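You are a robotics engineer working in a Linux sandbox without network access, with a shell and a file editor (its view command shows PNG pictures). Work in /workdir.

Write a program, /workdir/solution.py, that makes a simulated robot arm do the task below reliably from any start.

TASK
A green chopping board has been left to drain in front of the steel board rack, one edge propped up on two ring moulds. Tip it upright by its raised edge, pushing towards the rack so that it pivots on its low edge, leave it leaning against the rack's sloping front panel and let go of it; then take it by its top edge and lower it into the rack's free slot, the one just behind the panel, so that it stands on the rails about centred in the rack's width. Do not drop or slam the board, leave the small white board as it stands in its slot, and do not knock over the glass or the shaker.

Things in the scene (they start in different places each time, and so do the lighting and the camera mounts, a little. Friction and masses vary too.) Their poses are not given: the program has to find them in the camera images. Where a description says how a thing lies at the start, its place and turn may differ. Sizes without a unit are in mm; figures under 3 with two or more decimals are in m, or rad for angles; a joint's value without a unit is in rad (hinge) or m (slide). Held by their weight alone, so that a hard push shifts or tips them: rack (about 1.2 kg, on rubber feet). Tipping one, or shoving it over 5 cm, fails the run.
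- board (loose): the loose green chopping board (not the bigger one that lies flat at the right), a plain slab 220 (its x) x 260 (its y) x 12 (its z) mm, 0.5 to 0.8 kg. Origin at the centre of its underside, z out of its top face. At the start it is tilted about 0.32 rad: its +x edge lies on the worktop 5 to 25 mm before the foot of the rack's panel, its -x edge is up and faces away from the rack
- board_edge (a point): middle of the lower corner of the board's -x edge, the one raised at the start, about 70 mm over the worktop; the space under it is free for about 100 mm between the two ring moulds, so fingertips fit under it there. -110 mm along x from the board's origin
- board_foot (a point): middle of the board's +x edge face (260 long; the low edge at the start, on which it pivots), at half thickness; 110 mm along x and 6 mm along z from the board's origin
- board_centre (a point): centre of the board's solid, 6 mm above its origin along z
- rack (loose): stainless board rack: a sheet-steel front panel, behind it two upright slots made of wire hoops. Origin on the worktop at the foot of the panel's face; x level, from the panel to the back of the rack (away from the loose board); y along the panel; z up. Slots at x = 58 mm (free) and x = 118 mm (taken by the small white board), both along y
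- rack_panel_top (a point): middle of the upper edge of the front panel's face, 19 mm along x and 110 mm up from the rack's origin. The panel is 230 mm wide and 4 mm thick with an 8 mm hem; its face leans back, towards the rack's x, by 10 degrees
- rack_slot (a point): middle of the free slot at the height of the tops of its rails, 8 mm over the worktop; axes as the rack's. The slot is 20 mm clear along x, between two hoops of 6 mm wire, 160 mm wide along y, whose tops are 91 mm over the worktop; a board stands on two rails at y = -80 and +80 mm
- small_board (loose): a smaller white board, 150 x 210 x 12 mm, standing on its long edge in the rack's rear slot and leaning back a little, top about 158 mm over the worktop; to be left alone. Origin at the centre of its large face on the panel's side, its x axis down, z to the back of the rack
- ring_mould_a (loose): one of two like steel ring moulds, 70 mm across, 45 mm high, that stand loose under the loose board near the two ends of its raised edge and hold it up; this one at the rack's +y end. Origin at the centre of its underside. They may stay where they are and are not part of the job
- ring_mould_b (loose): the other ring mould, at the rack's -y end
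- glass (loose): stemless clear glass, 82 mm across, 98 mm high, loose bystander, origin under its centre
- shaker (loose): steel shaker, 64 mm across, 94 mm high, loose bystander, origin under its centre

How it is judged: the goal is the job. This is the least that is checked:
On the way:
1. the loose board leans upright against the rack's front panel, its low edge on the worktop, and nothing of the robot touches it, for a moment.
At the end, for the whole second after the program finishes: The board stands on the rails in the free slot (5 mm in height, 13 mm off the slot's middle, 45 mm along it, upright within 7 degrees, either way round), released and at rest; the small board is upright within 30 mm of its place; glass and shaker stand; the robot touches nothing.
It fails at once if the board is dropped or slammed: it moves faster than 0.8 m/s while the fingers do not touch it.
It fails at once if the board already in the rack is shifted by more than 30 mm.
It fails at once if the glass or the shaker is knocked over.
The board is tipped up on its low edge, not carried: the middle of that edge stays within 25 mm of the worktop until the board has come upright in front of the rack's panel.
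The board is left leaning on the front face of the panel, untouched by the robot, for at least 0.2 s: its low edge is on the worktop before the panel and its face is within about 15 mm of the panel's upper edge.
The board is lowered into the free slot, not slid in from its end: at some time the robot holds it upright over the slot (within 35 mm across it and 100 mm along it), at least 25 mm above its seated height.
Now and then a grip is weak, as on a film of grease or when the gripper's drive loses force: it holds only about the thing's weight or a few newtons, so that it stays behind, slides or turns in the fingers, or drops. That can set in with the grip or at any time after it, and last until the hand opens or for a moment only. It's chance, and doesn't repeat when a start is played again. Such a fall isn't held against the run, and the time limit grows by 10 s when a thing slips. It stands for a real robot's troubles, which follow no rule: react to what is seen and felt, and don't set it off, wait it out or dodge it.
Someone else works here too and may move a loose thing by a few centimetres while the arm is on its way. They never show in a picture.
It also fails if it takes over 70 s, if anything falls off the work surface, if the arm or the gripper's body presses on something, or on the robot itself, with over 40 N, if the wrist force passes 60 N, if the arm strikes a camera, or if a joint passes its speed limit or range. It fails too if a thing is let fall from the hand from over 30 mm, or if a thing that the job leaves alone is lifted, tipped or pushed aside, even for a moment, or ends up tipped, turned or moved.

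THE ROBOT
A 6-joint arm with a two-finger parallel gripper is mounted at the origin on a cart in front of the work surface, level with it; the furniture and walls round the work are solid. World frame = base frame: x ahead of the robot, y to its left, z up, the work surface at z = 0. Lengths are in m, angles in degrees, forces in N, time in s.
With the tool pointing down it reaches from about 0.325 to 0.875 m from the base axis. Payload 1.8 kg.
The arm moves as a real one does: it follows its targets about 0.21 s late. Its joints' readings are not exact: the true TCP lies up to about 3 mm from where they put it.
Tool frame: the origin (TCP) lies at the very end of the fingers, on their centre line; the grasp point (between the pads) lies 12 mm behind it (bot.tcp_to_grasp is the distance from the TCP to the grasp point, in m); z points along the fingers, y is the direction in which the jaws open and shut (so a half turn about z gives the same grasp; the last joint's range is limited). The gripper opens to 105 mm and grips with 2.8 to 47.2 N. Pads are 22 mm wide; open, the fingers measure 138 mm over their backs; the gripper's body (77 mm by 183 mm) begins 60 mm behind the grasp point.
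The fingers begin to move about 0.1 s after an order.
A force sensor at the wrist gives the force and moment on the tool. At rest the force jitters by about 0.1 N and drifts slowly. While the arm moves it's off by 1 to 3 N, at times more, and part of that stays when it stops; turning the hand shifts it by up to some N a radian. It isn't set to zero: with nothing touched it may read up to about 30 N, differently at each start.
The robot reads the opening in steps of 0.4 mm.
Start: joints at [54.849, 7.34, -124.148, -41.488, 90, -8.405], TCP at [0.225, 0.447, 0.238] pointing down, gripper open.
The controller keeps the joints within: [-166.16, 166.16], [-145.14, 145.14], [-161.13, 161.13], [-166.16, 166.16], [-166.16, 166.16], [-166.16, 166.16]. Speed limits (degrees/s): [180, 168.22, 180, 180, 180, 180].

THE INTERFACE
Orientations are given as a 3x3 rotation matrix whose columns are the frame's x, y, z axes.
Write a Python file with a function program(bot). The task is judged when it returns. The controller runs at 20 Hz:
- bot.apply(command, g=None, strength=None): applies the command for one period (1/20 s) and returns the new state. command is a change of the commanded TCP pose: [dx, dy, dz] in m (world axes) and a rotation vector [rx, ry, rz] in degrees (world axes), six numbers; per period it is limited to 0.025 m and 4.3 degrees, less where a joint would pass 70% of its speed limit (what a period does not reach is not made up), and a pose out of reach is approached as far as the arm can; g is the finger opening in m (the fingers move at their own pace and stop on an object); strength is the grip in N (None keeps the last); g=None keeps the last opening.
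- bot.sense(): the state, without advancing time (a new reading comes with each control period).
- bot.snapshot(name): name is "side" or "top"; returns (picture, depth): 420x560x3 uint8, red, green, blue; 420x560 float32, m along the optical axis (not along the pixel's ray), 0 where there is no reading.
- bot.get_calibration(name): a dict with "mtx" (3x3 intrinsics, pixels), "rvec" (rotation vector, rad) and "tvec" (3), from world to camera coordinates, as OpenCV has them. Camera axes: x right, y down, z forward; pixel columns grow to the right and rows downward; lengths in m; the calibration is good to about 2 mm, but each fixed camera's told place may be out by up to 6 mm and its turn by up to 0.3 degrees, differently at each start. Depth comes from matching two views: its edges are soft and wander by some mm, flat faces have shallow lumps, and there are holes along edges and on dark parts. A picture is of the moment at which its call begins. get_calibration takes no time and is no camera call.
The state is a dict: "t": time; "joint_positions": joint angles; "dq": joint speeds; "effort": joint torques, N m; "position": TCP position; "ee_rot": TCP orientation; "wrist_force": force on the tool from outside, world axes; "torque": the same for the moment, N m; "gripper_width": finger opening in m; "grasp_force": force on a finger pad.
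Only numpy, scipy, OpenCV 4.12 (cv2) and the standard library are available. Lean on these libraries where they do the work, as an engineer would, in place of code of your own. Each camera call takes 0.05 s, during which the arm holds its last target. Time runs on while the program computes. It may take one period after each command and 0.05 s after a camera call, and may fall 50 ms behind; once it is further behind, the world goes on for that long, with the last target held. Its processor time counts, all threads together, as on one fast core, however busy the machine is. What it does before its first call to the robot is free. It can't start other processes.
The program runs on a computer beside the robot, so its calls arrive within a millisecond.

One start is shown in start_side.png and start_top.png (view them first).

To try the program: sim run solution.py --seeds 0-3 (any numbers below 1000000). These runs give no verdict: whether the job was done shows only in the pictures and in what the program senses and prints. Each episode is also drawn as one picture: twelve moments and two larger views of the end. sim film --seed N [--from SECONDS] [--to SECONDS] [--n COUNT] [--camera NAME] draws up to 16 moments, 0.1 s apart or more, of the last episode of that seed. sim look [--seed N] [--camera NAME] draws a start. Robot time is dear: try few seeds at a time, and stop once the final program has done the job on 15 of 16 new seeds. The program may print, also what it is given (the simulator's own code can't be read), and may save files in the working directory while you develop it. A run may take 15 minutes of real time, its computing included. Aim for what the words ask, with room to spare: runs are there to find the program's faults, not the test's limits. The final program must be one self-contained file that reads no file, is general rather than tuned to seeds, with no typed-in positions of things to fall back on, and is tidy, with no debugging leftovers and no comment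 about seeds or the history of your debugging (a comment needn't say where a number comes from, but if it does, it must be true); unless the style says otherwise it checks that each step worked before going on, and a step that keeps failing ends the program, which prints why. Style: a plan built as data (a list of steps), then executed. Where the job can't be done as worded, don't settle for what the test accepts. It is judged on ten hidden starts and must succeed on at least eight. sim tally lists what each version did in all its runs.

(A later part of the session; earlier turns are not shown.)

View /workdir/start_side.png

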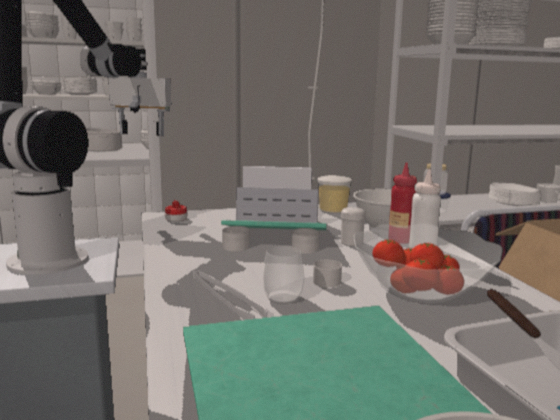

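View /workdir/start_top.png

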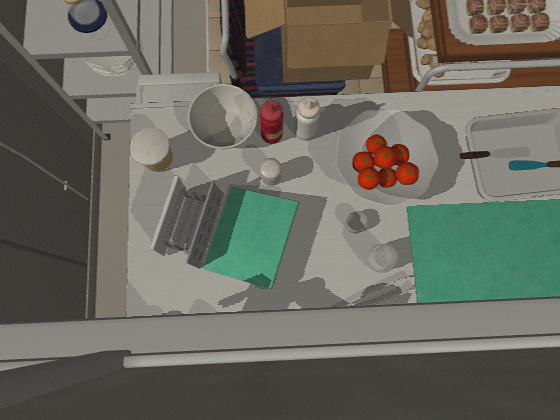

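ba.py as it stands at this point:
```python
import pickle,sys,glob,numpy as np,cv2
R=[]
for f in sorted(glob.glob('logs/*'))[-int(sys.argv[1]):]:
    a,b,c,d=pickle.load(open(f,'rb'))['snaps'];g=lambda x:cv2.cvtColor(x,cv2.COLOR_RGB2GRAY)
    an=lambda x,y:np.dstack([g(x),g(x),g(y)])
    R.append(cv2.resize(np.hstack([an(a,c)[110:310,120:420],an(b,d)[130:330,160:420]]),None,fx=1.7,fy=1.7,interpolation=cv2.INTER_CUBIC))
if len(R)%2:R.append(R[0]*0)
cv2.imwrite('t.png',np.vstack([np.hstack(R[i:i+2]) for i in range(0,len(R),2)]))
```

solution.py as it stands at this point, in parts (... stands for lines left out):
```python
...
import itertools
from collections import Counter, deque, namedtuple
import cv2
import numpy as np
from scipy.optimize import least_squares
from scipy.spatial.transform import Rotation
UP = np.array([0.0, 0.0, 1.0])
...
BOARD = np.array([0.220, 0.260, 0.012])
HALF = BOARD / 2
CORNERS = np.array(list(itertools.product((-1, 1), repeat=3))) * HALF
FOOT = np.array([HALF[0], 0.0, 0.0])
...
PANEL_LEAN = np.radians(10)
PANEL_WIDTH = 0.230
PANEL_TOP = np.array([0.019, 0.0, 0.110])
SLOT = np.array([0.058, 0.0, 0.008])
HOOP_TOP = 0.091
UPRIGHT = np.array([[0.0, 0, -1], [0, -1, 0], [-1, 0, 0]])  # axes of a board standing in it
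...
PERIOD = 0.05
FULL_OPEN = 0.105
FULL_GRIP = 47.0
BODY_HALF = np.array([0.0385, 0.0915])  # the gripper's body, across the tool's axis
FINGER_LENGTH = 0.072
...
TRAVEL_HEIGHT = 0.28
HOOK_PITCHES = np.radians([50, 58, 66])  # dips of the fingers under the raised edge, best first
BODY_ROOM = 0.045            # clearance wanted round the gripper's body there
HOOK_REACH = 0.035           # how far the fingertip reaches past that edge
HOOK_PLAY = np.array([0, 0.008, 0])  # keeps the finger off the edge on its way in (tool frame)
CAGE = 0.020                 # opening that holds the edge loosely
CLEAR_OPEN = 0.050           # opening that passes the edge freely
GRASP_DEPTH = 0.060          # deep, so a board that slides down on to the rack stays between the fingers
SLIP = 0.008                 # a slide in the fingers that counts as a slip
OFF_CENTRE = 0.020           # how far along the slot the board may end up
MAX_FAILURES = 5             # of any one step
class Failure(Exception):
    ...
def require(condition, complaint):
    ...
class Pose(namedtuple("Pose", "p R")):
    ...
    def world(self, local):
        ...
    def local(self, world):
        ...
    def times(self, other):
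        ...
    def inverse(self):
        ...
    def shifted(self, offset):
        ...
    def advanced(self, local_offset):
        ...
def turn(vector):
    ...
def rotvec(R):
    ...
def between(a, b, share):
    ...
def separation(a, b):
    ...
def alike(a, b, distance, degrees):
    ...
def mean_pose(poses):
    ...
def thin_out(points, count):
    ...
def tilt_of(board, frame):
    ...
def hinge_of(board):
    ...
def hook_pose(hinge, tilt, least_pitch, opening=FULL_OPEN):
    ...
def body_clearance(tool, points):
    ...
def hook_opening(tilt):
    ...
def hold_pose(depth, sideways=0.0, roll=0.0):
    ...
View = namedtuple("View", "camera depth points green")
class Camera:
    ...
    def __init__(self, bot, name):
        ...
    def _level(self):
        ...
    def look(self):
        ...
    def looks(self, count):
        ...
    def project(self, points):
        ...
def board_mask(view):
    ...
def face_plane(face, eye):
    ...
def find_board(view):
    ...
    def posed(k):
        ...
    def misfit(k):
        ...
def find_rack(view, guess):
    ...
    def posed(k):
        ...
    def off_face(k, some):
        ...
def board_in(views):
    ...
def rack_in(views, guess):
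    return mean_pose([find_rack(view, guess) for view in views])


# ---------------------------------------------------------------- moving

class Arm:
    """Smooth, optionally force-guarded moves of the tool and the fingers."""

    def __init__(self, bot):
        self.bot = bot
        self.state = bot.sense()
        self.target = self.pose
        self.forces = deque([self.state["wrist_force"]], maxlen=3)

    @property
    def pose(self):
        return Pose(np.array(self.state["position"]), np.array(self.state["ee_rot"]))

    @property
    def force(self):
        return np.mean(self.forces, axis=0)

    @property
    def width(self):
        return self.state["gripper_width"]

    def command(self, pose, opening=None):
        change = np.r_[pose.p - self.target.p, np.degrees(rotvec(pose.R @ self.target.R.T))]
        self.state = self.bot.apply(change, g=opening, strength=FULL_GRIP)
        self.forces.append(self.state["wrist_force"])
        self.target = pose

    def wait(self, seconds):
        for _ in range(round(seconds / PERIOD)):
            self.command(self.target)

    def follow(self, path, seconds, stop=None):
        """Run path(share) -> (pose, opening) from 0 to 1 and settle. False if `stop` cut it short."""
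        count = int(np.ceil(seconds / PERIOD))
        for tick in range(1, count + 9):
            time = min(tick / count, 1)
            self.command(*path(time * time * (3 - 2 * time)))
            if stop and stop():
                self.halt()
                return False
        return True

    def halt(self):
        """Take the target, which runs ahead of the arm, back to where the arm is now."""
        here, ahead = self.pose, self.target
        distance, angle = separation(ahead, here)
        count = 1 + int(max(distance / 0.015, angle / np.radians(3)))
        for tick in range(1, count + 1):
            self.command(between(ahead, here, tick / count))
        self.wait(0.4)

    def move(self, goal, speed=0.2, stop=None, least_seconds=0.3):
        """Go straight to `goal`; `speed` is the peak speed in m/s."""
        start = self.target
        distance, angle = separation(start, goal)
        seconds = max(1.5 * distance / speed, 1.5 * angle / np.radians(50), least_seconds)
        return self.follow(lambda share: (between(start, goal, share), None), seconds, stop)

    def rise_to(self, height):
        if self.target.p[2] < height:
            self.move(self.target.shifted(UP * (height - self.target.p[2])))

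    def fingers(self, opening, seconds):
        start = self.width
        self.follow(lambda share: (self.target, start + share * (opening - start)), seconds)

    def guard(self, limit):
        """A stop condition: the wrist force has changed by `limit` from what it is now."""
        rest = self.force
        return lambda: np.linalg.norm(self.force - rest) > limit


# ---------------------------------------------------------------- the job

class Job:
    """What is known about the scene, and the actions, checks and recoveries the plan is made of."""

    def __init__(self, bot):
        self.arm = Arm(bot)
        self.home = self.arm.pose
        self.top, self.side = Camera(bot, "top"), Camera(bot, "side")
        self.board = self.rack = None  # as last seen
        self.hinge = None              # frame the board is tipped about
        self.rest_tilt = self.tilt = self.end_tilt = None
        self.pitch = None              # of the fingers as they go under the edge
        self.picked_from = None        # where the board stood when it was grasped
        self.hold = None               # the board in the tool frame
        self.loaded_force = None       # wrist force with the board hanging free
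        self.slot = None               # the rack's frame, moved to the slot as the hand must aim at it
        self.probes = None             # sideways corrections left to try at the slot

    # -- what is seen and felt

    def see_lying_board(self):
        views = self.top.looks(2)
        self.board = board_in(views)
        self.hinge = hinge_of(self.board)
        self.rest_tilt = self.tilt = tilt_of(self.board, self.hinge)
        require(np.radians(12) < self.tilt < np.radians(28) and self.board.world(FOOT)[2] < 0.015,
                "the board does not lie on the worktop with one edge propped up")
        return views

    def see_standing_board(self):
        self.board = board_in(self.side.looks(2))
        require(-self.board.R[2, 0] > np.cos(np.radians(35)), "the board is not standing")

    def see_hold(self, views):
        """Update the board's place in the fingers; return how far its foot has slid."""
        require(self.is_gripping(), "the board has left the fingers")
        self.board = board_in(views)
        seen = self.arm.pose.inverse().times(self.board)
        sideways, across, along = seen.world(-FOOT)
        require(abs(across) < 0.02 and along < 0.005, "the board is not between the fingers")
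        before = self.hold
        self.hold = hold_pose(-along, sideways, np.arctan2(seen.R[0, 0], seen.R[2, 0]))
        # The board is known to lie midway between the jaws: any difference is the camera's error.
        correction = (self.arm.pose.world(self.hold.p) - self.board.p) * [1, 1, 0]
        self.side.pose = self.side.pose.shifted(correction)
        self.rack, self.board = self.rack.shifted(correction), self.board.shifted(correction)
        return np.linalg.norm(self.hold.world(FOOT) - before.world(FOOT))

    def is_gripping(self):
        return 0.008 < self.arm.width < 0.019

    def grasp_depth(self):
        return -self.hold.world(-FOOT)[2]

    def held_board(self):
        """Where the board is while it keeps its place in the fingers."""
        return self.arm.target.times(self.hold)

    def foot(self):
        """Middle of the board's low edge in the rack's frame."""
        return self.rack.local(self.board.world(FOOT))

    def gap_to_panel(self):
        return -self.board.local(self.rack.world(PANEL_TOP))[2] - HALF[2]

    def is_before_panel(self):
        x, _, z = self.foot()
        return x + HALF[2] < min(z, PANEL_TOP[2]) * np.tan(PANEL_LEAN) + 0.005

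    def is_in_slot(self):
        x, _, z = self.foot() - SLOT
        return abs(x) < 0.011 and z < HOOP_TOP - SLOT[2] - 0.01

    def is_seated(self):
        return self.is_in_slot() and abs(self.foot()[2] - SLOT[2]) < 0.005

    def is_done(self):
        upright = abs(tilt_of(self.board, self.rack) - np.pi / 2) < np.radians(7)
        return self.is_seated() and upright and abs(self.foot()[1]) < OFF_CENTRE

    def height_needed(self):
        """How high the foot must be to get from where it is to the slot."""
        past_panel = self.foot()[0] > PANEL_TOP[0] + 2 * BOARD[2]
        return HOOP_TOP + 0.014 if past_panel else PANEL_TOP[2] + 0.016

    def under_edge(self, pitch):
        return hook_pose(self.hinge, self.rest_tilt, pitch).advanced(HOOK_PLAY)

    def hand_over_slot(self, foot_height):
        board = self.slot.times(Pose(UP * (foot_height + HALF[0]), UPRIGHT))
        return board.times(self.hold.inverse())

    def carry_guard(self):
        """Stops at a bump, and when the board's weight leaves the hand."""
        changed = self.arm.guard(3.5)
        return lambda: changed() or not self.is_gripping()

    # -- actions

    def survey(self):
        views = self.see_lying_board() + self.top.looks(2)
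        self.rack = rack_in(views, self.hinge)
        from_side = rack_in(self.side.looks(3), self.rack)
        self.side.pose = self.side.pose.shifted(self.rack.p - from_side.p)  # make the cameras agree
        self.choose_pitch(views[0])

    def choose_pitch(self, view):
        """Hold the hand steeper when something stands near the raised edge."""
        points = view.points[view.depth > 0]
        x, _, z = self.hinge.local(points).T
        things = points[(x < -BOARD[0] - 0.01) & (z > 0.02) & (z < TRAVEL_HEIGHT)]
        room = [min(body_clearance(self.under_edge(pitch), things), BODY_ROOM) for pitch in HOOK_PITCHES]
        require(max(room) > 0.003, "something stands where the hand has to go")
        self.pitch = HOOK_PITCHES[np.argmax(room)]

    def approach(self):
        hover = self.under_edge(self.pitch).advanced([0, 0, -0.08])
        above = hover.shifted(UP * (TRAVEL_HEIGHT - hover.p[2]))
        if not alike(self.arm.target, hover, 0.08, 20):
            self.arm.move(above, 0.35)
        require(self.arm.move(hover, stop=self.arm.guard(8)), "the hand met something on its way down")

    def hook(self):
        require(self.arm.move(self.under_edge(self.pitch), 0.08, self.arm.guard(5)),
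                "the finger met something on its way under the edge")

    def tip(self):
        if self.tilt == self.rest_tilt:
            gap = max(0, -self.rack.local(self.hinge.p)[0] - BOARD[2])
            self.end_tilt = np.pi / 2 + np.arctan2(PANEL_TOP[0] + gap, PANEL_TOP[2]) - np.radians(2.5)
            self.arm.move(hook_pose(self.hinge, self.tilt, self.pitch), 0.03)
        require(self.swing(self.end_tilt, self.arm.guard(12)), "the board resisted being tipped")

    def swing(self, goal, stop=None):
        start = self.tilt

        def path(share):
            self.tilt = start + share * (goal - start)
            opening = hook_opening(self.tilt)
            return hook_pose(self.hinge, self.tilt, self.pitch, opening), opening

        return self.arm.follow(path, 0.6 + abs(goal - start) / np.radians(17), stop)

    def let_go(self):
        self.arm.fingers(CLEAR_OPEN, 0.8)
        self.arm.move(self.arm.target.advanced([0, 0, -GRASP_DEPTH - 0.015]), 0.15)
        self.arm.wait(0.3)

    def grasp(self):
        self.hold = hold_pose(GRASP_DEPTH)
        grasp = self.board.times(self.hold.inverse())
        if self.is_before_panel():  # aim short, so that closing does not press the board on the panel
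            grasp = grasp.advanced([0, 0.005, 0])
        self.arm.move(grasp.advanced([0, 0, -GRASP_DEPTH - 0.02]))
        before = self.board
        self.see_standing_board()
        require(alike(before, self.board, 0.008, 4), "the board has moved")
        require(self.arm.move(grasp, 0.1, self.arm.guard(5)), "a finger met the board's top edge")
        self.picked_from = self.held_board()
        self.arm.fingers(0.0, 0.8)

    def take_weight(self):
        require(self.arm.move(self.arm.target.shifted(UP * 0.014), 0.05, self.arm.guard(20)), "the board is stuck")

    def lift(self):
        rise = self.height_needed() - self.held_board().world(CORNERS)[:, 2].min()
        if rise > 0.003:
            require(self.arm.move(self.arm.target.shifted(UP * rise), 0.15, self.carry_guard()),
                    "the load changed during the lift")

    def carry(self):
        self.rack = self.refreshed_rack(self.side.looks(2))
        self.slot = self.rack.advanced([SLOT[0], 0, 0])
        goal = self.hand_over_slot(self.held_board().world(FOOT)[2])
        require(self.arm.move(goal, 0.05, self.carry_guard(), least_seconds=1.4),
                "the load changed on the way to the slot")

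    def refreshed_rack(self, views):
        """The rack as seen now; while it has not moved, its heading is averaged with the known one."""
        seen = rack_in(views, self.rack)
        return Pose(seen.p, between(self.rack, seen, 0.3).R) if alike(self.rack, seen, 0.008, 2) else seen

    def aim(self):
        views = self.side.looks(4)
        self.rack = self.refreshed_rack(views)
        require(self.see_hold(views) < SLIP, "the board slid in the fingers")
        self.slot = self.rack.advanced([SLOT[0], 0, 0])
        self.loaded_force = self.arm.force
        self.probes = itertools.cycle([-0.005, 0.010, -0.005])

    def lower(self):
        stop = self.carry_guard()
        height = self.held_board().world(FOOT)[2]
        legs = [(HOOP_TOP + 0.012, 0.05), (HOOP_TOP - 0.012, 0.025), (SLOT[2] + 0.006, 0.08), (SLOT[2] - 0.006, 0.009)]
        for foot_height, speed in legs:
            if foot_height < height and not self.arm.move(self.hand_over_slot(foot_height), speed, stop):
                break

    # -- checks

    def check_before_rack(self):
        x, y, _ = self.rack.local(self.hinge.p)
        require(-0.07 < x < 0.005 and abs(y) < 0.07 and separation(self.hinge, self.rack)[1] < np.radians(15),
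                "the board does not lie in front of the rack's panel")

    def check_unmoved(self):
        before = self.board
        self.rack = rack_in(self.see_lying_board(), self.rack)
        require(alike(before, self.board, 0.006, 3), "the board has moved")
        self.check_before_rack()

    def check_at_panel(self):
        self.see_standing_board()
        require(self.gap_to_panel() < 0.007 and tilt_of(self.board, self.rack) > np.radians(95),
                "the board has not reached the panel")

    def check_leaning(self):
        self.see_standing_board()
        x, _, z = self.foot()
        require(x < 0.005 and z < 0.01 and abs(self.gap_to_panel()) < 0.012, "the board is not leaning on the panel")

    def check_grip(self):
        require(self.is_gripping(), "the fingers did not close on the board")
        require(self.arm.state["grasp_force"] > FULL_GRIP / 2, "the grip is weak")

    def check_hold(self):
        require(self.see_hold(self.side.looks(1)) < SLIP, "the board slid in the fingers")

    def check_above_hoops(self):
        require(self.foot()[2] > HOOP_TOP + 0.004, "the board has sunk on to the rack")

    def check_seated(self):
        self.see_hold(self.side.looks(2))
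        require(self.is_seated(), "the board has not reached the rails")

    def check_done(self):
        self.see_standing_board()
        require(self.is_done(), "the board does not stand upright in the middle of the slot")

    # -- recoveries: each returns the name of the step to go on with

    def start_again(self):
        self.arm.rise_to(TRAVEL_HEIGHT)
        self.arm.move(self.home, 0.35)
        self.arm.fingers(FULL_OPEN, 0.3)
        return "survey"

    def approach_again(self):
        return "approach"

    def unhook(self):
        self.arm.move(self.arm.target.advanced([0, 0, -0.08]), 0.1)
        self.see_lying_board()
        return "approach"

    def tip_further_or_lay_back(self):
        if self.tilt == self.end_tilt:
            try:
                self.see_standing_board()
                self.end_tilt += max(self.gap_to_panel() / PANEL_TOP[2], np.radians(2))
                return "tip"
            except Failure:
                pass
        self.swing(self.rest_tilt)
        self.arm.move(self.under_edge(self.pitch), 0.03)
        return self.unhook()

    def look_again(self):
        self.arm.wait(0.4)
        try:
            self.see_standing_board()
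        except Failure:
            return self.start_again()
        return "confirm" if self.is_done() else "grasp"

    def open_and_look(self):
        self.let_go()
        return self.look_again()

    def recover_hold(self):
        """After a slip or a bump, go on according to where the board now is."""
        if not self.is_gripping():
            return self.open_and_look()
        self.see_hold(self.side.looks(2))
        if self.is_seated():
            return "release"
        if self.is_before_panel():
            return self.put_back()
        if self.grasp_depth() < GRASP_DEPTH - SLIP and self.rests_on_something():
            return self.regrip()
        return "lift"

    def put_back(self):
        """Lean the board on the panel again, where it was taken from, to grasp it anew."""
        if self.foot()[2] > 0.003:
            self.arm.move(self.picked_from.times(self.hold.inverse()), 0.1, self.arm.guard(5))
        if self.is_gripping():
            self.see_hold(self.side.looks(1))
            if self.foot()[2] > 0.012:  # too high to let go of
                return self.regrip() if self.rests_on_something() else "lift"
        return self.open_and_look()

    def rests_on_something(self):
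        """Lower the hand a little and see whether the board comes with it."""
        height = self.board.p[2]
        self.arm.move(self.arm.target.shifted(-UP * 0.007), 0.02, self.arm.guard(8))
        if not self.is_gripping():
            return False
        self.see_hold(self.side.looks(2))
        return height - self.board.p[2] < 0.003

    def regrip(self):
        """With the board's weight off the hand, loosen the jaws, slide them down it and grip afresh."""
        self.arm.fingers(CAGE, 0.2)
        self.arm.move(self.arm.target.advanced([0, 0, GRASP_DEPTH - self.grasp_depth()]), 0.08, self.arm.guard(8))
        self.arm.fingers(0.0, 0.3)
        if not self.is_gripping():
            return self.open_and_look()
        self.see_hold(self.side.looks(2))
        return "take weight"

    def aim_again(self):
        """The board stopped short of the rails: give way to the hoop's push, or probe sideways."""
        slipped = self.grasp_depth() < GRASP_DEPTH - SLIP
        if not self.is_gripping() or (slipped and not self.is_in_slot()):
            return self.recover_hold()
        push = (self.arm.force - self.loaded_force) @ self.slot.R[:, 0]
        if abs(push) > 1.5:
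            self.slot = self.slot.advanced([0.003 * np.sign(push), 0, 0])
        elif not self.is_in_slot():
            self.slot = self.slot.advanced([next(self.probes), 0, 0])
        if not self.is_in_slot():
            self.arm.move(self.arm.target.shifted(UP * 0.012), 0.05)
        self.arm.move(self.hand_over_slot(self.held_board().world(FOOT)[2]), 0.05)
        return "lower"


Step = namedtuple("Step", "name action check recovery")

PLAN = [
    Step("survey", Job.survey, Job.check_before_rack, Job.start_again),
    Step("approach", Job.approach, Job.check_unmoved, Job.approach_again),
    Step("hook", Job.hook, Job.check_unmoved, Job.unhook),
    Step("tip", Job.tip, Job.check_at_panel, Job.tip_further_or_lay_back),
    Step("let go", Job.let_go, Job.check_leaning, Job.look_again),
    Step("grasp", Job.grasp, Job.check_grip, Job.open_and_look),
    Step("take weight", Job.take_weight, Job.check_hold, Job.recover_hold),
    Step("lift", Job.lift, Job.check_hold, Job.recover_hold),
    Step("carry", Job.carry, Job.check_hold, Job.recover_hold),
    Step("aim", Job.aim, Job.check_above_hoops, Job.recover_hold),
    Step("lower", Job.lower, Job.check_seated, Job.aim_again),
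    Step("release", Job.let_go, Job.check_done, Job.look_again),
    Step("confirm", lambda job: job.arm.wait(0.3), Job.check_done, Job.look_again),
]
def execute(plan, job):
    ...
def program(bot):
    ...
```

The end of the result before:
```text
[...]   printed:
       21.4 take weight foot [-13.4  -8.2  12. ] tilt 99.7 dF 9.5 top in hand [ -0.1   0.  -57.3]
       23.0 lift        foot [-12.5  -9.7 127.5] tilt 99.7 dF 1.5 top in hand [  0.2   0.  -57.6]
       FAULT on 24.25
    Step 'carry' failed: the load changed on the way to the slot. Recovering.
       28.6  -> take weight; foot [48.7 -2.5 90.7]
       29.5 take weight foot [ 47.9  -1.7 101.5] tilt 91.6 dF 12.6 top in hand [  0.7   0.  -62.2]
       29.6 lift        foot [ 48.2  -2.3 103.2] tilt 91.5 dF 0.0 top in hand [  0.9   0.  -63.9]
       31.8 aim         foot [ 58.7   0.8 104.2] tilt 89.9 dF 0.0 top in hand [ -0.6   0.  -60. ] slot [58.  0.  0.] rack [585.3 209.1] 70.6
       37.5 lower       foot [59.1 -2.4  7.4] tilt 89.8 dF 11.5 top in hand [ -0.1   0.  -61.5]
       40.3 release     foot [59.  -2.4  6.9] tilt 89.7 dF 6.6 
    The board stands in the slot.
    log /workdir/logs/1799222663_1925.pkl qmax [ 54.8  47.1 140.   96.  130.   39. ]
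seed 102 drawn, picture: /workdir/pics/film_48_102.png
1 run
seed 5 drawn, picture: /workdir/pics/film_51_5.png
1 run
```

```bash
cd /workdir; python3 - <<'E'
s=open('solution.py').read()
def r(a,b):
    global s
    assert a in s,a
    s=s.replace(a,b)
r('''        require(self.arm.move(self.arm.target.shifted(UP * 0.014), 0.05, self.arm.guard(20)), "the board is stuck")''',
'''        require(self.arm.move(self.raised(0.014), 0.05, self.arm.guard(20)), "the board is stuck")''')
r('''            require(self.arm.move(self.arm.target.shifted(UP * rise), 0.15, self.carry_guard()),
                    "the load changed during the lift")''','''            require(self.arm.move(self.raised(rise), 0.15, self.carry_guard()), "the load changed during the lift")''')
r('''    def under_edge(self''','''    def raised(self, rise):
        """The hand higher up: straight up off the panel, but along the board out of the rack."""
        way = UP if self.is_before_panel() else -self.arm.target.R[:, 2]
        return self.arm.target.shifted(way * rise / way[2])

    def under_edge(self''')
r('''        changed = self.arm.guard(3.5)
        return lambda: changed() or not self.is_gripping()''','''        bumped, load = self.arm.guard(6), self.arm.force[2]
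        return lambda: bumped() or self.arm.force[2] > load + 3.5 or not self.is_gripping()''')
open('solution.py','w').write(s)
E
./mk "_FAULT=('carry',21,2.8,999)" d1.py; ./mk "_FAULT=('carry',18,2.8,999)" d2.py; ./mk "_FAULT=('carry',16,2.8,999)" d3.py; ./mk "_OFF=-0.008" d4.py
(sim run d1.py --seeds 200 & sim run d2.py --seeds 203 & sim run d3.py --seeds 201 & sim run d4.py --seeds 202 & wait) | grep -vE "survey  |hook  |tip  |let go"; python3 ba.py 4
```

View /workdir/t.png

```text
seed 202: ran (39.3 s)
  peaks (forces smoothed over 0.04 s; joint_speed as a share of its limit): {'wrist_N': 9.49, 'joint_speed': 0.33}
  printed:
       21.2 take weight foot [-12.2   3.3  12.4] tilt 99.5 dF 8.3 top in hand [  0.5   0.  -57.7]
       22.9 lift        foot [-11.4   2.4 127.2] tilt 99.1 dF 1.9 top in hand [  0.2   0.  -57.3]
       25.0 aim         foot [ 60.7  -1.5 130.5] tilt 89.1 dF 0.0 top in hand [ -0.7   0.  -57.8] slot [50.  0.  0.] rack [544.5 136.4] 81.1
       27.9 lower       foot [52.8 -1.3 85.4] tilt 89.4 dF 4.7 top in hand [ -0.6   0.  -58.4]
    Step 'lower' failed: the board has not reached the rails. Recovering.
       29.4  -> lower; foot [52.8 -1.3 85.4]
       34.8 lower       foot [52.2 -2.3  6.7] tilt 90.5 dF 14.5 top in hand [ -0.4   0.  -57.6]
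       37.5 release     foot [53.2 -3.1  7.1] tilt 90.6 dF 9.5 
    The board stands in the slot.
    log /workdir/logs/1799222745_2022.pkl qmax [ 54.8  36.3 138.   58.7 128.2  30.6]
seed 202 drawn, picture: /workdir/pics/film_53_202.png
1 run
seed 200: ran (48.2 s, 0.05 s of it while the program computed)
  peaks (forces smoothed over 0.04 s; joint_speed as a share of its limit): {'wrist_N': 7.78, 'joint_speed': 0.34}
  printed:
       21.4 take weight foot [-11.9   2.4  13.4] tilt 99.6 dF 8.3 top in hand [  0.1   0.  -58.2]
       23.1 lift        foot [-10.5   1.5 127.1] tilt 99.2 dF 1.9 top in hand [  0.2   0.  -58.3]
       FAULT on 24.15
    Step 'carry' failed: the load changed on the way to the slot. Recovering.
       28.0  -> grasp; foot [13.3 -5.5  8.6]
       33.2 take weight foot [15.2 -6.2 21.9] tilt 106.0 dF 10.1 top in hand [  0.6   0.  -59.6]
       34.8 lift        foot [ 48.   -5.3 127.9] tilt 106.1 dF 2.0 top in hand [  0.3   0.  -59.3]
       37.0 aim         foot [ 58.8   1.  128.9] tilt 90.1 dF 0.0 top in hand [ -0.    0.  -60.2] slot [58. -0.  0.] rack [611.8  63.5] 67.7
       43.6 lower       foot [60.3 -2.4  7.7] tilt 89.6 dF 11.3 top in hand [  0.3   0.  -59.9]
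       46.4 release     foot [60.1 -2.4  7.9] tilt 89.4 dF 7.4 
    The board stands in the slot.
    log /workdir/logs/1799222753_2017.pkl qmax [ 54.8  41.  141.2  70.1 129.7  34.3]
seed 200 drawn, picture: /workdir/pics/film_54_200.png
1 run
seed 203: ran (54.55 s)
  peaks (forces smoothed over 0.04 s; joint_speed as a share of its limit): {'wrist_N': 10.35, 'joint_speed': 0.3}
  printed:
       21.2 take weight foot [-4.3 15.5 12.9] tilt 99.9 dF 9.1 top in hand [  0.7   0.  -58.7]
       22.9 lift        foot [ -4.9  15.3 125.4] tilt 99.7 dF 1.4 top in hand [  0.9   0.  -56.9]
       FAULT on 23.8
    Step 'carry' failed: the load changed on the way to the slot. Recovering.
       27.6  -> grasp; foot [21.6 10.7  9.1]
    Step 'grasp' failed: the grip is weak. Recovering.
       35.1  -> grasp; foot [20.7 10.7  9. ]
       39.6 take weight foot [21.4 12.  21.3] tilt 100.6 dF 7.3 top in hand [  0.9   0.  -58.5]
       41.2 lift        foot [ 43.7  10.6 128.6] tilt 100.3 dF 2.6 top in hand [ -0.    0.  -58.5]
       43.4 aim         foot [ 59.5   0.4 129.8] tilt 89.6 dF 0.0 top in hand [ -0.5   0.  -59.1] slot [58.  0.  0.] rack [594.1 125.8] 69.2
       50.0 lower       foot [57.2 -0.8  7.8] tilt 90.7 dF 15.0 top in hand [  0.4   0.  -58.7]
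       52.8 release     foot [57.4 -0.4  7.7] tilt 90.5 dF 12.1 
    The board stands in the slot.
    log /workdir/logs/1799222763_2020.pkl qmax [ 54.8  41.8 139.7  84.3 122.   36.3]
seed 203 drawn, picture: /workdir/pics/film_52_203.png
1 run
seed 201: ran (51.0 s)
  peaks (forces smoothed over 0.04 s; joint_speed as a share of its limit): {'wrist_N': 9.76, 'joint_speed': 0.31}
  printed:
       21.1 take weight foot [-10.7   3.6   0.3] tilt 99.7 dF 3.2 top in hand [ -0.5   0.  -45.5]
    Step 'take weight' failed: the board slid in the fingers. Recovering.
       24.4  -> grasp; foot [-11.2   3.8   0.8]
       28.9 take weight foot [-17.1   4.5  14.4] tilt 102.2 dF 7.8 top in hand [  0.1   0.  -58.6]
       30.5 lift        foot [-14.5   4.2 126.5] tilt 101.3 dF 1.8 top in hand [  0.6   0.  -58.1]
       FAULT on 31.35
    Step 'carry' failed: the load changed on the way to the slot. Recovering.
       35.9  -> take weight; foot [ 18.8  -1.4 110. ]
       36.8 take weight foot [ 20.8  -1.1 121.7] tilt 95.8 dF 15.1 top in hand [  2.2   0.  -61.6]
       37.5 lift        foot [ 21.1  -2.2 127.6] tilt 95.4 dF 0.6 top in hand [  1.9   0.  -61.6]
       39.7 aim         foot [ 60.4  -0.8 129.2] tilt 89.5 dF 0.0 top in hand [  1.5   0.  -61.2] slot [58.  0.  0.] rack [602.  167.3] 78.6
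       46.5 lower       foot [60.1 -1.4  7.6] tilt 89.5 dF 9.5 top in hand [  1.3   0.  -61.9]
       49.2 release     foot [57.9 -1.8  7.6] tilt 90.3 dF 4.7 
    The board stands in the slot.
    log /workdir/logs/1799222779_2025.pkl qmax [ 54.9  40.9 136.1  66.5 129.6  28. ]
seed 201 drawn, picture: /workdir/pics/film_55_201.png
1 run
```

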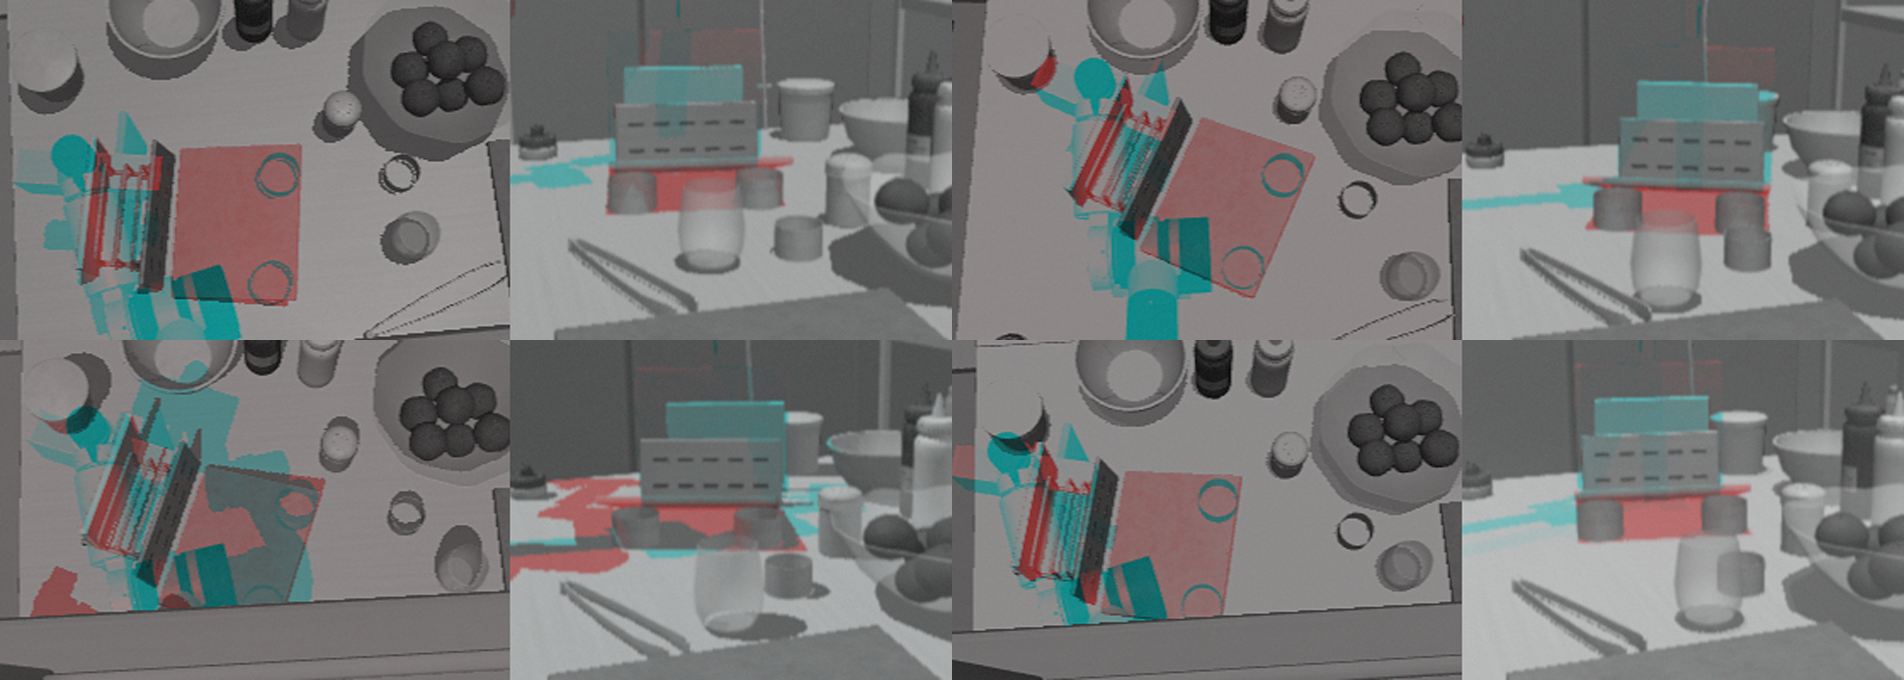

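```bash
cd /workdir; python3 - <<'E'
s=open('solution.py').read()
def r(a,b):
    global s
    assert a in s,a
    s=s.replace(a,b)
i=s.index("    def tip(self)");j=s.index("    def swing(")
s=s[:i]+'''    def touch_edge(self):
        gap = max(0, -self.rack.local(self.hinge.p)[0] - BOARD[2])
        # Stop just short of the panel: the cage's play and the opening jaws lower the board on to it.
        self.end_tilt = np.pi / 2 + np.arctan2(PANEL_TOP[0] + gap, PANEL_TOP[2]) - np.radians(2.5)
        self.arm.move(hook_pose(self.hinge, self.tilt, self.pitch), 0.03)

    def tip(self):
        if self.end_tilt is None:
            self.touch_edge()
        free = self.swing(self.end_tilt, self.arm.guard(12))
        require(free or self.tilt > np.pi / 2, "the board resisted being tipped")

'''+s[j:]
r('''"the finger met something on its way under the edge")
''','''"the finger met something on its way under the edge")
        self.end_tilt = None
''')
i=s.index("    def tip_further_or_lay_back");j=s.index("    def open_and_look")
s=s[:i]+'''    def tip_further_or_lay_back(self):
        if self.tilt < np.pi / 2:
            self.tilt = max(self.rest_tilt, self.tilt - np.radians(5))  # the arm was this far behind
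            self.arm.move(hook_pose(self.hinge, self.tilt, self.pitch, hook_opening(self.tilt)), 0.05)
            self.swing(self.rest_tilt)
            self.arm.move(self.under_edge(self.pitch), 0.03)
            return self.unhook()
        if not self.board_stands():
            return self.start_again()
        self.end_tilt = self.tilt + np.clip(self.gap_to_panel() / PANEL_TOP[2], np.radians(2), np.radians(8))
        return "tip"

    def watch_again(self):
        return "leave leaning" if self.board_stands() else self.start_again()

    def look_again(self):
        self.pause()
        if not self.board_stands():
            return self.start_again()
        return "confirm" if self.is_done() else "grasp"

'''+s[j:]
r('''    def see_hold(self''','''    def board_stands(self):
        try:
            self.see_standing_board()
        except Failure:
            return False
        return True

    def see_hold(self''')
r('''0.15)
        self.arm.wait(0.3)

''','''0.15)

    def pause(self):
        self.arm.wait(0.4)

''')
r('''    def check_leaning(self):''','''    def check_open(self):
        require(self.arm.width > CLEAR_OPEN - 0.005, "the fingers did not open")

    def check_leaning(self):''')
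r('''    Step("let go", Job.let_go, Job.check_leaning, Job.look_again),
''','''    Step("let go", Job.let_go, Job.check_open, lambda job: "let go"),
    Step("leave leaning", Job.pause, Job.check_leaning, Job.watch_again),
''')
r('''    Step("release", Job.let_go, Job.check_done, Job.look_again),
    Step("confirm", lambda job: job.arm.wait(0.3), Job.check_done, Job.look_again),''','''    Step("release", Job.let_go, Job.check_open, lambda job: "release"),
    Step("confirm", Job.pause, Job.check_done, Job.look_again),''')
r('''    def approach_again(self):
        return "approach"

''','')
r("Job.approach_again",'lambda job: "approach"')
# the fingers must be open before the hand withdraws
r('''        self.arm.fingers(CLEAR_OPEN, 0.8)
        self.arm.move(''','''        self.arm.fingers(CLEAR_OPEN, 0.8)
        self.check_open()
        self.arm.move(''')
# simpler bookkeeping for the first touch
r('''    def tip(self):
        if self.end_tilt is None:
            self.touch_edge()
''','''    def tip(self):
''')
r('''        self.end_tilt = None

    def touch_edge(self):
        gap = max(0, -self.rack.local(self.hinge.p)[0] - BOARD[2])
        # Stop just short of the panel: the cage's play and the opening jaws lower the board on to it.
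        self.end_tilt = np.pi / 2 + np.arctan2(PANEL_TOP[0] + gap, PANEL_TOP[2]) - np.radians(2.5)
        self.arm.move(hook_pose(self.hinge, self.tilt, self.pitch), 0.03)
''','''
    def meet_edge(self):
        require(self.arm.move(hook_pose(self.hinge, self.tilt, self.pitch), 0.03, self.arm.guard(12)),
                "the raised edge does not give")
        gap = max(0, -self.rack.local(self.hinge.p)[0] - BOARD[2])
        # Stop just short of the panel: the cage's play and the opening jaws lower the board on to it.
        self.end_tilt = np.pi / 2 + np.arctan2(PANEL_TOP[0] + gap, PANEL_TOP[2]) - np.radians(2.5)
''')
r('''    Step("tip", ''','''    Step("meet edge", Job.meet_edge, Job.check_hooked, Job.unhook),
    Step("tip", ''')
r('''    def check_at_panel(self):''','''    def check_hooked(self):
        hooked = hook_pose(self.hinge, self.tilt, self.pitch)
        require(alike(self.arm.pose, hooked, 0.008, 3), "the finger is not under the raised edge")

    def check_at_panel(self):''')
r('''    def unhook(self):
        self.arm.move(self.arm.target.advanced([0, 0, -0.08]), 0.1)''','''    def unhook(self):
        self.arm.move(self.arm.target.advanced(HOOK_PLAY + [0, 0, -0.08]), 0.1)''')
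open('solution.py','w').write(s)
E
sed -n '/^class Job/,$p' solution.py; awk 'length>120' solution.py
```

```text
class Job:
    """What is known about the scene, and the actions, checks and recoveries the plan is made of."""

    def __init__(self, bot):
        self.arm = Arm(bot)
        self.home = self.arm.pose
        self.top, self.side = Camera(bot, "top"), Camera(bot, "side")
        self.board = self.rack = None  # as last seen
        self.hinge = None              # frame the board is tipped about
        self.rest_tilt = self.tilt = self.end_tilt = None
        self.pitch = None              # of the fingers as they go under the edge
        self.picked_from = None        # where the board stood when it was grasped
        self.hold = None               # the board in the tool frame
        self.loaded_force = None       # wrist force with the board hanging free
        self.slot = None               # the rack's frame, moved to the slot as the hand must aim at it
        self.probes = None             # sideways corrections left to try at the slot

    # -- what is seen and felt

    def see_lying_board(self):
        views = self.top.looks(2)
        self.board = board_in(views)
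        self.hinge = hinge_of(self.board)
        self.rest_tilt = self.tilt = tilt_of(self.board, self.hinge)
        require(np.radians(12) < self.tilt < np.radians(28) and self.board.world(FOOT)[2] < 0.015,
                "the board does not lie on the worktop with one edge propped up")
        return views

    def see_standing_board(self):
        self.board = board_in(self.side.looks(2))
        require(-self.board.R[2, 0] > np.cos(np.radians(35)), "the board is not standing")

    def board_stands(self):
        try:
            self.see_standing_board()
        except Failure:
            return False
        return True

    def see_hold(self, views):
        """Update the board's place in the fingers; return how far its foot has slid."""
        require(self.is_gripping(), "the board has left the fingers")
        self.board = board_in(views)
        seen = self.arm.pose.inverse().times(self.board)
        sideways, across, along = seen.world(-FOOT)
        require(abs(across) < 0.02 and along < 0.005, "the board is not between the fingers")
        before = self.hold
        self.hold = hold_pose(-along, sideways, np.arctan2(seen.R[0, 0], seen.R[2, 0]))
        # The board is known to lie midway between the jaws: any difference is the camera's error.
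        correction = (self.arm.pose.world(self.hold.p) - self.board.p) * [1, 1, 0]
        self.side.pose = self.side.pose.shifted(correction)
        self.rack, self.board = self.rack.shifted(correction), self.board.shifted(correction)
        return np.linalg.norm(self.hold.world(FOOT) - before.world(FOOT))

    def is_gripping(self):
        return 0.008 < self.arm.width < 0.019

    def grasp_depth(self):
        return -self.hold.world(-FOOT)[2]

    def held_board(self):
        """Where the board is while it keeps its place in the fingers."""
        return self.arm.target.times(self.hold)

    def foot(self):
        """Middle of the board's low edge in the rack's frame."""
        return self.rack.local(self.board.world(FOOT))

    def gap_to_panel(self):
        return -self.board.local(self.rack.world(PANEL_TOP))[2] - HALF[2]

    def is_before_panel(self):
        x, _, z = self.foot()
        return x + HALF[2] < min(z, PANEL_TOP[2]) * np.tan(PANEL_LEAN) + 0.005

    def is_in_slot(self):
        x, _, z = self.foot() - SLOT
        return abs(x) < 0.011 and z < HOOP_TOP - SLOT[2] - 0.01

    def is_seated(self):
        return self.is_in_slot() and abs(self.foot()[2] - SLOT[2]) < 0.005

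    def is_done(self):
        upright = abs(tilt_of(self.board, self.rack) - np.pi / 2) < np.radians(7)
        return self.is_seated() and upright and abs(self.foot()[1]) < OFF_CENTRE

    def height_needed(self):
        """How high the foot must be to get from where it is to the slot."""
        past_panel = self.foot()[0] > PANEL_TOP[0] + 2 * BOARD[2]
        return HOOP_TOP + 0.014 if past_panel else PANEL_TOP[2] + 0.016

    def raised(self, rise):
        """The hand higher up: straight up off the panel, but along the board out of the rack."""
        way = UP if self.is_before_panel() else -self.arm.target.R[:, 2]
        return self.arm.target.shifted(way * rise / way[2])

    def under_edge(self, pitch):
        return hook_pose(self.hinge, self.rest_tilt, pitch).advanced(HOOK_PLAY)

    def hand_over_slot(self, foot_height):
        board = self.slot.times(Pose(UP * (foot_height + HALF[0]), UPRIGHT))
        return board.times(self.hold.inverse())

    def carry_guard(self):
        """Stops at a bump, and when the board's weight leaves the hand."""
        bumped, load = self.arm.guard(6), self.arm.force[2]
        return lambda: bumped() or self.arm.force[2] > load + 3.5 or not self.is_gripping()

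    # -- actions

    def survey(self):
        views = self.see_lying_board() + self.top.looks(2)
        self.rack = rack_in(views, self.hinge)
        from_side = rack_in(self.side.looks(3), self.rack)
        self.side.pose = self.side.pose.shifted(self.rack.p - from_side.p)  # make the cameras agree
        self.choose_pitch(views[0])

    def choose_pitch(self, view):
        """Hold the hand steeper when something stands near the raised edge."""
        points = view.points[view.depth > 0]
        x, _, z = self.hinge.local(points).T
        things = points[(x < -BOARD[0] - 0.01) & (z > 0.02) & (z < TRAVEL_HEIGHT)]
        room = [min(body_clearance(self.under_edge(pitch), things), BODY_ROOM) for pitch in HOOK_PITCHES]
        require(max(room) > 0.003, "something stands where the hand has to go")
        self.pitch = HOOK_PITCHES[np.argmax(room)]

    def approach(self):
        hover = self.under_edge(self.pitch).advanced([0, 0, -0.08])
        above = hover.shifted(UP * (TRAVEL_HEIGHT - hover.p[2]))
        if not alike(self.arm.target, hover, 0.08, 20):
            self.arm.move(above, 0.35)
        require(self.arm.move(hover, stop=self.arm.guard(8)), "the hand met something on its way down")

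    def hook(self):
        require(self.arm.move(self.under_edge(self.pitch), 0.08, self.arm.guard(5)),
                "the finger met something on its way under the edge")

    def meet_edge(self):
        require(self.arm.move(hook_pose(self.hinge, self.tilt, self.pitch), 0.03, self.arm.guard(12)),
                "the raised edge does not give")
        gap = max(0, -self.rack.local(self.hinge.p)[0] - BOARD[2])
        # Stop just short of the panel: the cage's play and the opening jaws lower the board on to it.
        self.end_tilt = np.pi / 2 + np.arctan2(PANEL_TOP[0] + gap, PANEL_TOP[2]) - np.radians(2.5)

    def tip(self):
        free = self.swing(self.end_tilt, self.arm.guard(12))
        require(free or self.tilt > np.pi / 2, "the board resisted being tipped")

    def swing(self, goal, stop=None):
        start = self.tilt

        def path(share):
            self.tilt = start + share * (goal - start)
            opening = hook_opening(self.tilt)
            return hook_pose(self.hinge, self.tilt, self.pitch, opening), opening

        return self.arm.follow(path, 0.6 + abs(goal - start) / np.radians(17), stop)

    def let_go(self):
        self.arm.fingers(CLEAR_OPEN, 0.8)
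        self.check_open()
        self.arm.move(self.arm.target.advanced([0, 0, -GRASP_DEPTH - 0.015]), 0.15)

    def pause(self):
        self.arm.wait(0.4)

    def grasp(self):
        self.hold = hold_pose(GRASP_DEPTH)
        grasp = self.board.times(self.hold.inverse())
        if self.is_before_panel():  # aim short, so that closing does not press the board on the panel
            grasp = grasp.advanced([0, 0.005, 0])
        self.arm.move(grasp.advanced([0, 0, -GRASP_DEPTH - 0.02]))
        before = self.board
        self.see_standing_board()
        require(alike(before, self.board, 0.008, 4), "the board has moved")
        require(self.arm.move(grasp, 0.1, self.arm.guard(5)), "a finger met the board's top edge")
        self.picked_from = self.held_board()
        self.arm.fingers(0.0, 0.8)

    def take_weight(self):
        require(self.arm.move(self.raised(0.014), 0.05, self.arm.guard(20)), "the board is stuck")

    def lift(self):
        rise = self.height_needed() - self.held_board().world(CORNERS)[:, 2].min()
        if rise > 0.003:
            require(self.arm.move(self.raised(rise), 0.15, self.carry_guard()), "the load changed during the lift")

    def carry(self):
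        self.rack = self.refreshed_rack(self.side.looks(2))
        self.slot = self.rack.advanced([SLOT[0], 0, 0])
        goal = self.hand_over_slot(self.held_board().world(FOOT)[2])
        require(self.arm.move(goal, 0.05, self.carry_guard(), least_seconds=1.4),
                "the load changed on the way to the slot")

    def refreshed_rack(self, views):
        """The rack as seen now; while it has not moved, its heading is averaged with the known one."""
        seen = rack_in(views, self.rack)
        return Pose(seen.p, between(self.rack, seen, 0.3).R) if alike(self.rack, seen, 0.008, 2) else seen

    def aim(self):
        views = self.side.looks(4)
        self.rack = self.refreshed_rack(views)
        require(self.see_hold(views) < SLIP, "the board slid in the fingers")
        self.slot = self.rack.advanced([SLOT[0], 0, 0])
        self.loaded_force = self.arm.force
        self.probes = itertools.cycle([-0.005, 0.010, -0.005])

    def lower(self):
        stop = self.carry_guard()
        height = self.held_board().world(FOOT)[2]
        legs = [(HOOP_TOP + 0.012, 0.05), (HOOP_TOP - 0.012, 0.025), (SLOT[2] + 0.006, 0.08), (SLOT[2] - 0.006, 0.009)]
        for foot_height, speed in legs:
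            if foot_height < height and not self.arm.move(self.hand_over_slot(foot_height), speed, stop):
                break

    # -- checks

    def check_before_rack(self):
        x, y, _ = self.rack.local(self.hinge.p)
        require(-0.07 < x < 0.005 and abs(y) < 0.07 and separation(self.hinge, self.rack)[1] < np.radians(15),
                "the board does not lie in front of the rack's panel")

    def check_unmoved(self):
        before = self.board
        self.rack = rack_in(self.see_lying_board(), self.rack)
        require(alike(before, self.board, 0.006, 3), "the board has moved")
        self.check_before_rack()

    def check_hooked(self):
        hooked = hook_pose(self.hinge, self.tilt, self.pitch)
        require(alike(self.arm.pose, hooked, 0.008, 3), "the finger is not under the raised edge")

    def check_at_panel(self):
        self.see_standing_board()
        require(self.gap_to_panel() < 0.007 and tilt_of(self.board, self.rack) > np.radians(95),
                "the board has not reached the panel")

    def check_open(self):
        require(self.arm.width > CLEAR_OPEN - 0.005, "the fingers did not open")

    def check_leaning(self):
        self.see_standing_board()
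        x, _, z = self.foot()
        require(x < 0.005 and z < 0.01 and abs(self.gap_to_panel()) < 0.012, "the board is not leaning on the panel")

    def check_grip(self):
        require(self.is_gripping(), "the fingers did not close on the board")
        require(self.arm.state["grasp_force"] > FULL_GRIP / 2, "the grip is weak")

    def check_hold(self):
        require(self.see_hold(self.side.looks(1)) < SLIP, "the board slid in the fingers")

    def check_above_hoops(self):
        require(self.foot()[2] > HOOP_TOP + 0.004, "the board has sunk on to the rack")

    def check_seated(self):
        self.see_hold(self.side.looks(2))
        require(self.is_seated(), "the board has not reached the rails")

    def check_done(self):
        self.see_standing_board()
        require(self.is_done(), "the board does not stand upright in the middle of the slot")

    # -- recoveries: each returns the name of the step to go on with

    def start_again(self):
        self.arm.rise_to(TRAVEL_HEIGHT)
        self.arm.move(self.home, 0.35)
        self.arm.fingers(FULL_OPEN, 0.3)
        return "survey"

    def unhook(self):
        self.arm.move(self.arm.target.advanced(HOOK_PLAY + [0, 0, -0.08]), 0.1)
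        self.see_lying_board()
        return "approach"

    def tip_further_or_lay_back(self):
        if self.tilt < np.pi / 2:
            self.tilt = max(self.rest_tilt, self.tilt - np.radians(5))  # the arm was this far behind
            self.arm.move(hook_pose(self.hinge, self.tilt, self.pitch, hook_opening(self.tilt)), 0.05)
            self.swing(self.rest_tilt)
            self.arm.move(self.under_edge(self.pitch), 0.03)
            return self.unhook()
        if not self.board_stands():
            return self.start_again()
        self.end_tilt = self.tilt + np.clip(self.gap_to_panel() / PANEL_TOP[2], np.radians(2), np.radians(8))
        return "tip"

    def watch_again(self):
        return "leave leaning" if self.board_stands() else self.start_again()

    def look_again(self):
        self.pause()
        if not self.board_stands():
            return self.start_again()
        return "confirm" if self.is_done() else "grasp"

    def open_and_look(self):
        self.let_go()
        return self.look_again()

    def recover_hold(self):
        """After a slip or a bump, go on according to where the board now is."""
        if not self.is_gripping():
            return self.open_and_look()
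        self.see_hold(self.side.looks(2))
        if self.is_seated():
            return "release"
        if self.is_before_panel():
            return self.put_back()
        if self.grasp_depth() < GRASP_DEPTH - SLIP and self.rests_on_something():
            return self.regrip()
        return "lift"

    def put_back(self):
        """Lean the board on the panel again, where it was taken from, to grasp it anew."""
        if self.foot()[2] > 0.003:
            self.arm.move(self.picked_from.times(self.hold.inverse()), 0.1, self.arm.guard(5))
        if self.is_gripping():
            self.see_hold(self.side.looks(1))
            if self.foot()[2] > 0.012:  # too high to let go of
                return self.regrip() if self.rests_on_something() else "lift"
        return self.open_and_look()

    def rests_on_something(self):
        """Lower the hand a little and see whether the board comes with it."""
        height = self.board.p[2]
        self.arm.move(self.arm.target.shifted(-UP * 0.007), 0.02, self.arm.guard(8))
        if not self.is_gripping():
            return False
        self.see_hold(self.side.looks(2))
        return height - self.board.p[2] < 0.003

    def regrip(self):
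        """With the board's weight off the hand, loosen the jaws, slide them down it and grip afresh."""
        self.arm.fingers(CAGE, 0.2)
        self.arm.move(self.arm.target.advanced([0, 0, GRASP_DEPTH - self.grasp_depth()]), 0.08, self.arm.guard(8))
        self.arm.fingers(0.0, 0.3)
        if not self.is_gripping():
            return self.open_and_look()
        self.see_hold(self.side.looks(2))
        return "take weight"

    def aim_again(self):
        """The board stopped short of the rails: give way to the hoop's push, or probe sideways."""
        slipped = self.grasp_depth() < GRASP_DEPTH - SLIP
        if not self.is_gripping() or (slipped and not self.is_in_slot()):
            return self.recover_hold()
        push = (self.arm.force - self.loaded_force) @ self.slot.R[:, 0]
        if abs(push) > 1.5:
            self.slot = self.slot.advanced([0.003 * np.sign(push), 0, 0])
        elif not self.is_in_slot():
            self.slot = self.slot.advanced([next(self.probes), 0, 0])
        if not self.is_in_slot():
            self.arm.move(self.arm.target.shifted(UP * 0.012), 0.05)
        self.arm.move(self.hand_over_slot(self.held_board().world(FOOT)[2]), 0.05)
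        return "lower"


Step = namedtuple("Step", "name action check recovery")

PLAN = [
    Step("survey", Job.survey, Job.check_before_rack, Job.start_again),
    Step("approach", Job.approach, Job.check_unmoved, lambda job: "approach"),
    Step("hook", Job.hook, Job.check_unmoved, Job.unhook),
    Step("meet edge", Job.meet_edge, Job.check_hooked, Job.unhook),
    Step("tip", Job.tip, Job.check_at_panel, Job.tip_further_or_lay_back),
    Step("let go", Job.let_go, Job.check_open, lambda job: "let go"),
    Step("leave leaning", Job.pause, Job.check_leaning, Job.watch_again),
    Step("grasp", Job.grasp, Job.check_grip, Job.open_and_look),
    Step("take weight", Job.take_weight, Job.check_hold, Job.recover_hold),
    Step("lift", Job.lift, Job.check_hold, Job.recover_hold),
    Step("carry", Job.carry, Job.check_hold, Job.recover_hold),
    Step("aim", Job.aim, Job.check_above_hoops, Job.recover_hold),
    Step("lower", Job.lower, Job.check_seated, Job.aim_again),
    Step("release", Job.let_go, Job.check_open, lambda job: "release"),
    Step("confirm", Job.pause, Job.check_done, Job.look_again),
]


def execute(plan, job):
    """Run the steps in turn; after a failed one, go on where its recovery says."""
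    names = [step.name for step in plan]
    failures = Counter()
    index = 0
    while index < len(plan):
        step = plan[index]
        try:
            step.action(job)
            step.check(job)
            index += 1
        except Failure as why:
            failures[step.name] += 1
            require(failures[step.name] < MAX_FAILURES, f"step '{step.name}' keeps failing: {why}")
            print(f"Step '{step.name}' failed: {why}. Recovering.")
            index = names.index(step.recovery(job))


def program(bot):
    try:
        execute(PLAN, Job(bot))
        print("The board stands in the slot.")
    except Failure as why:
        print(f"Stopped: {why}.")
```

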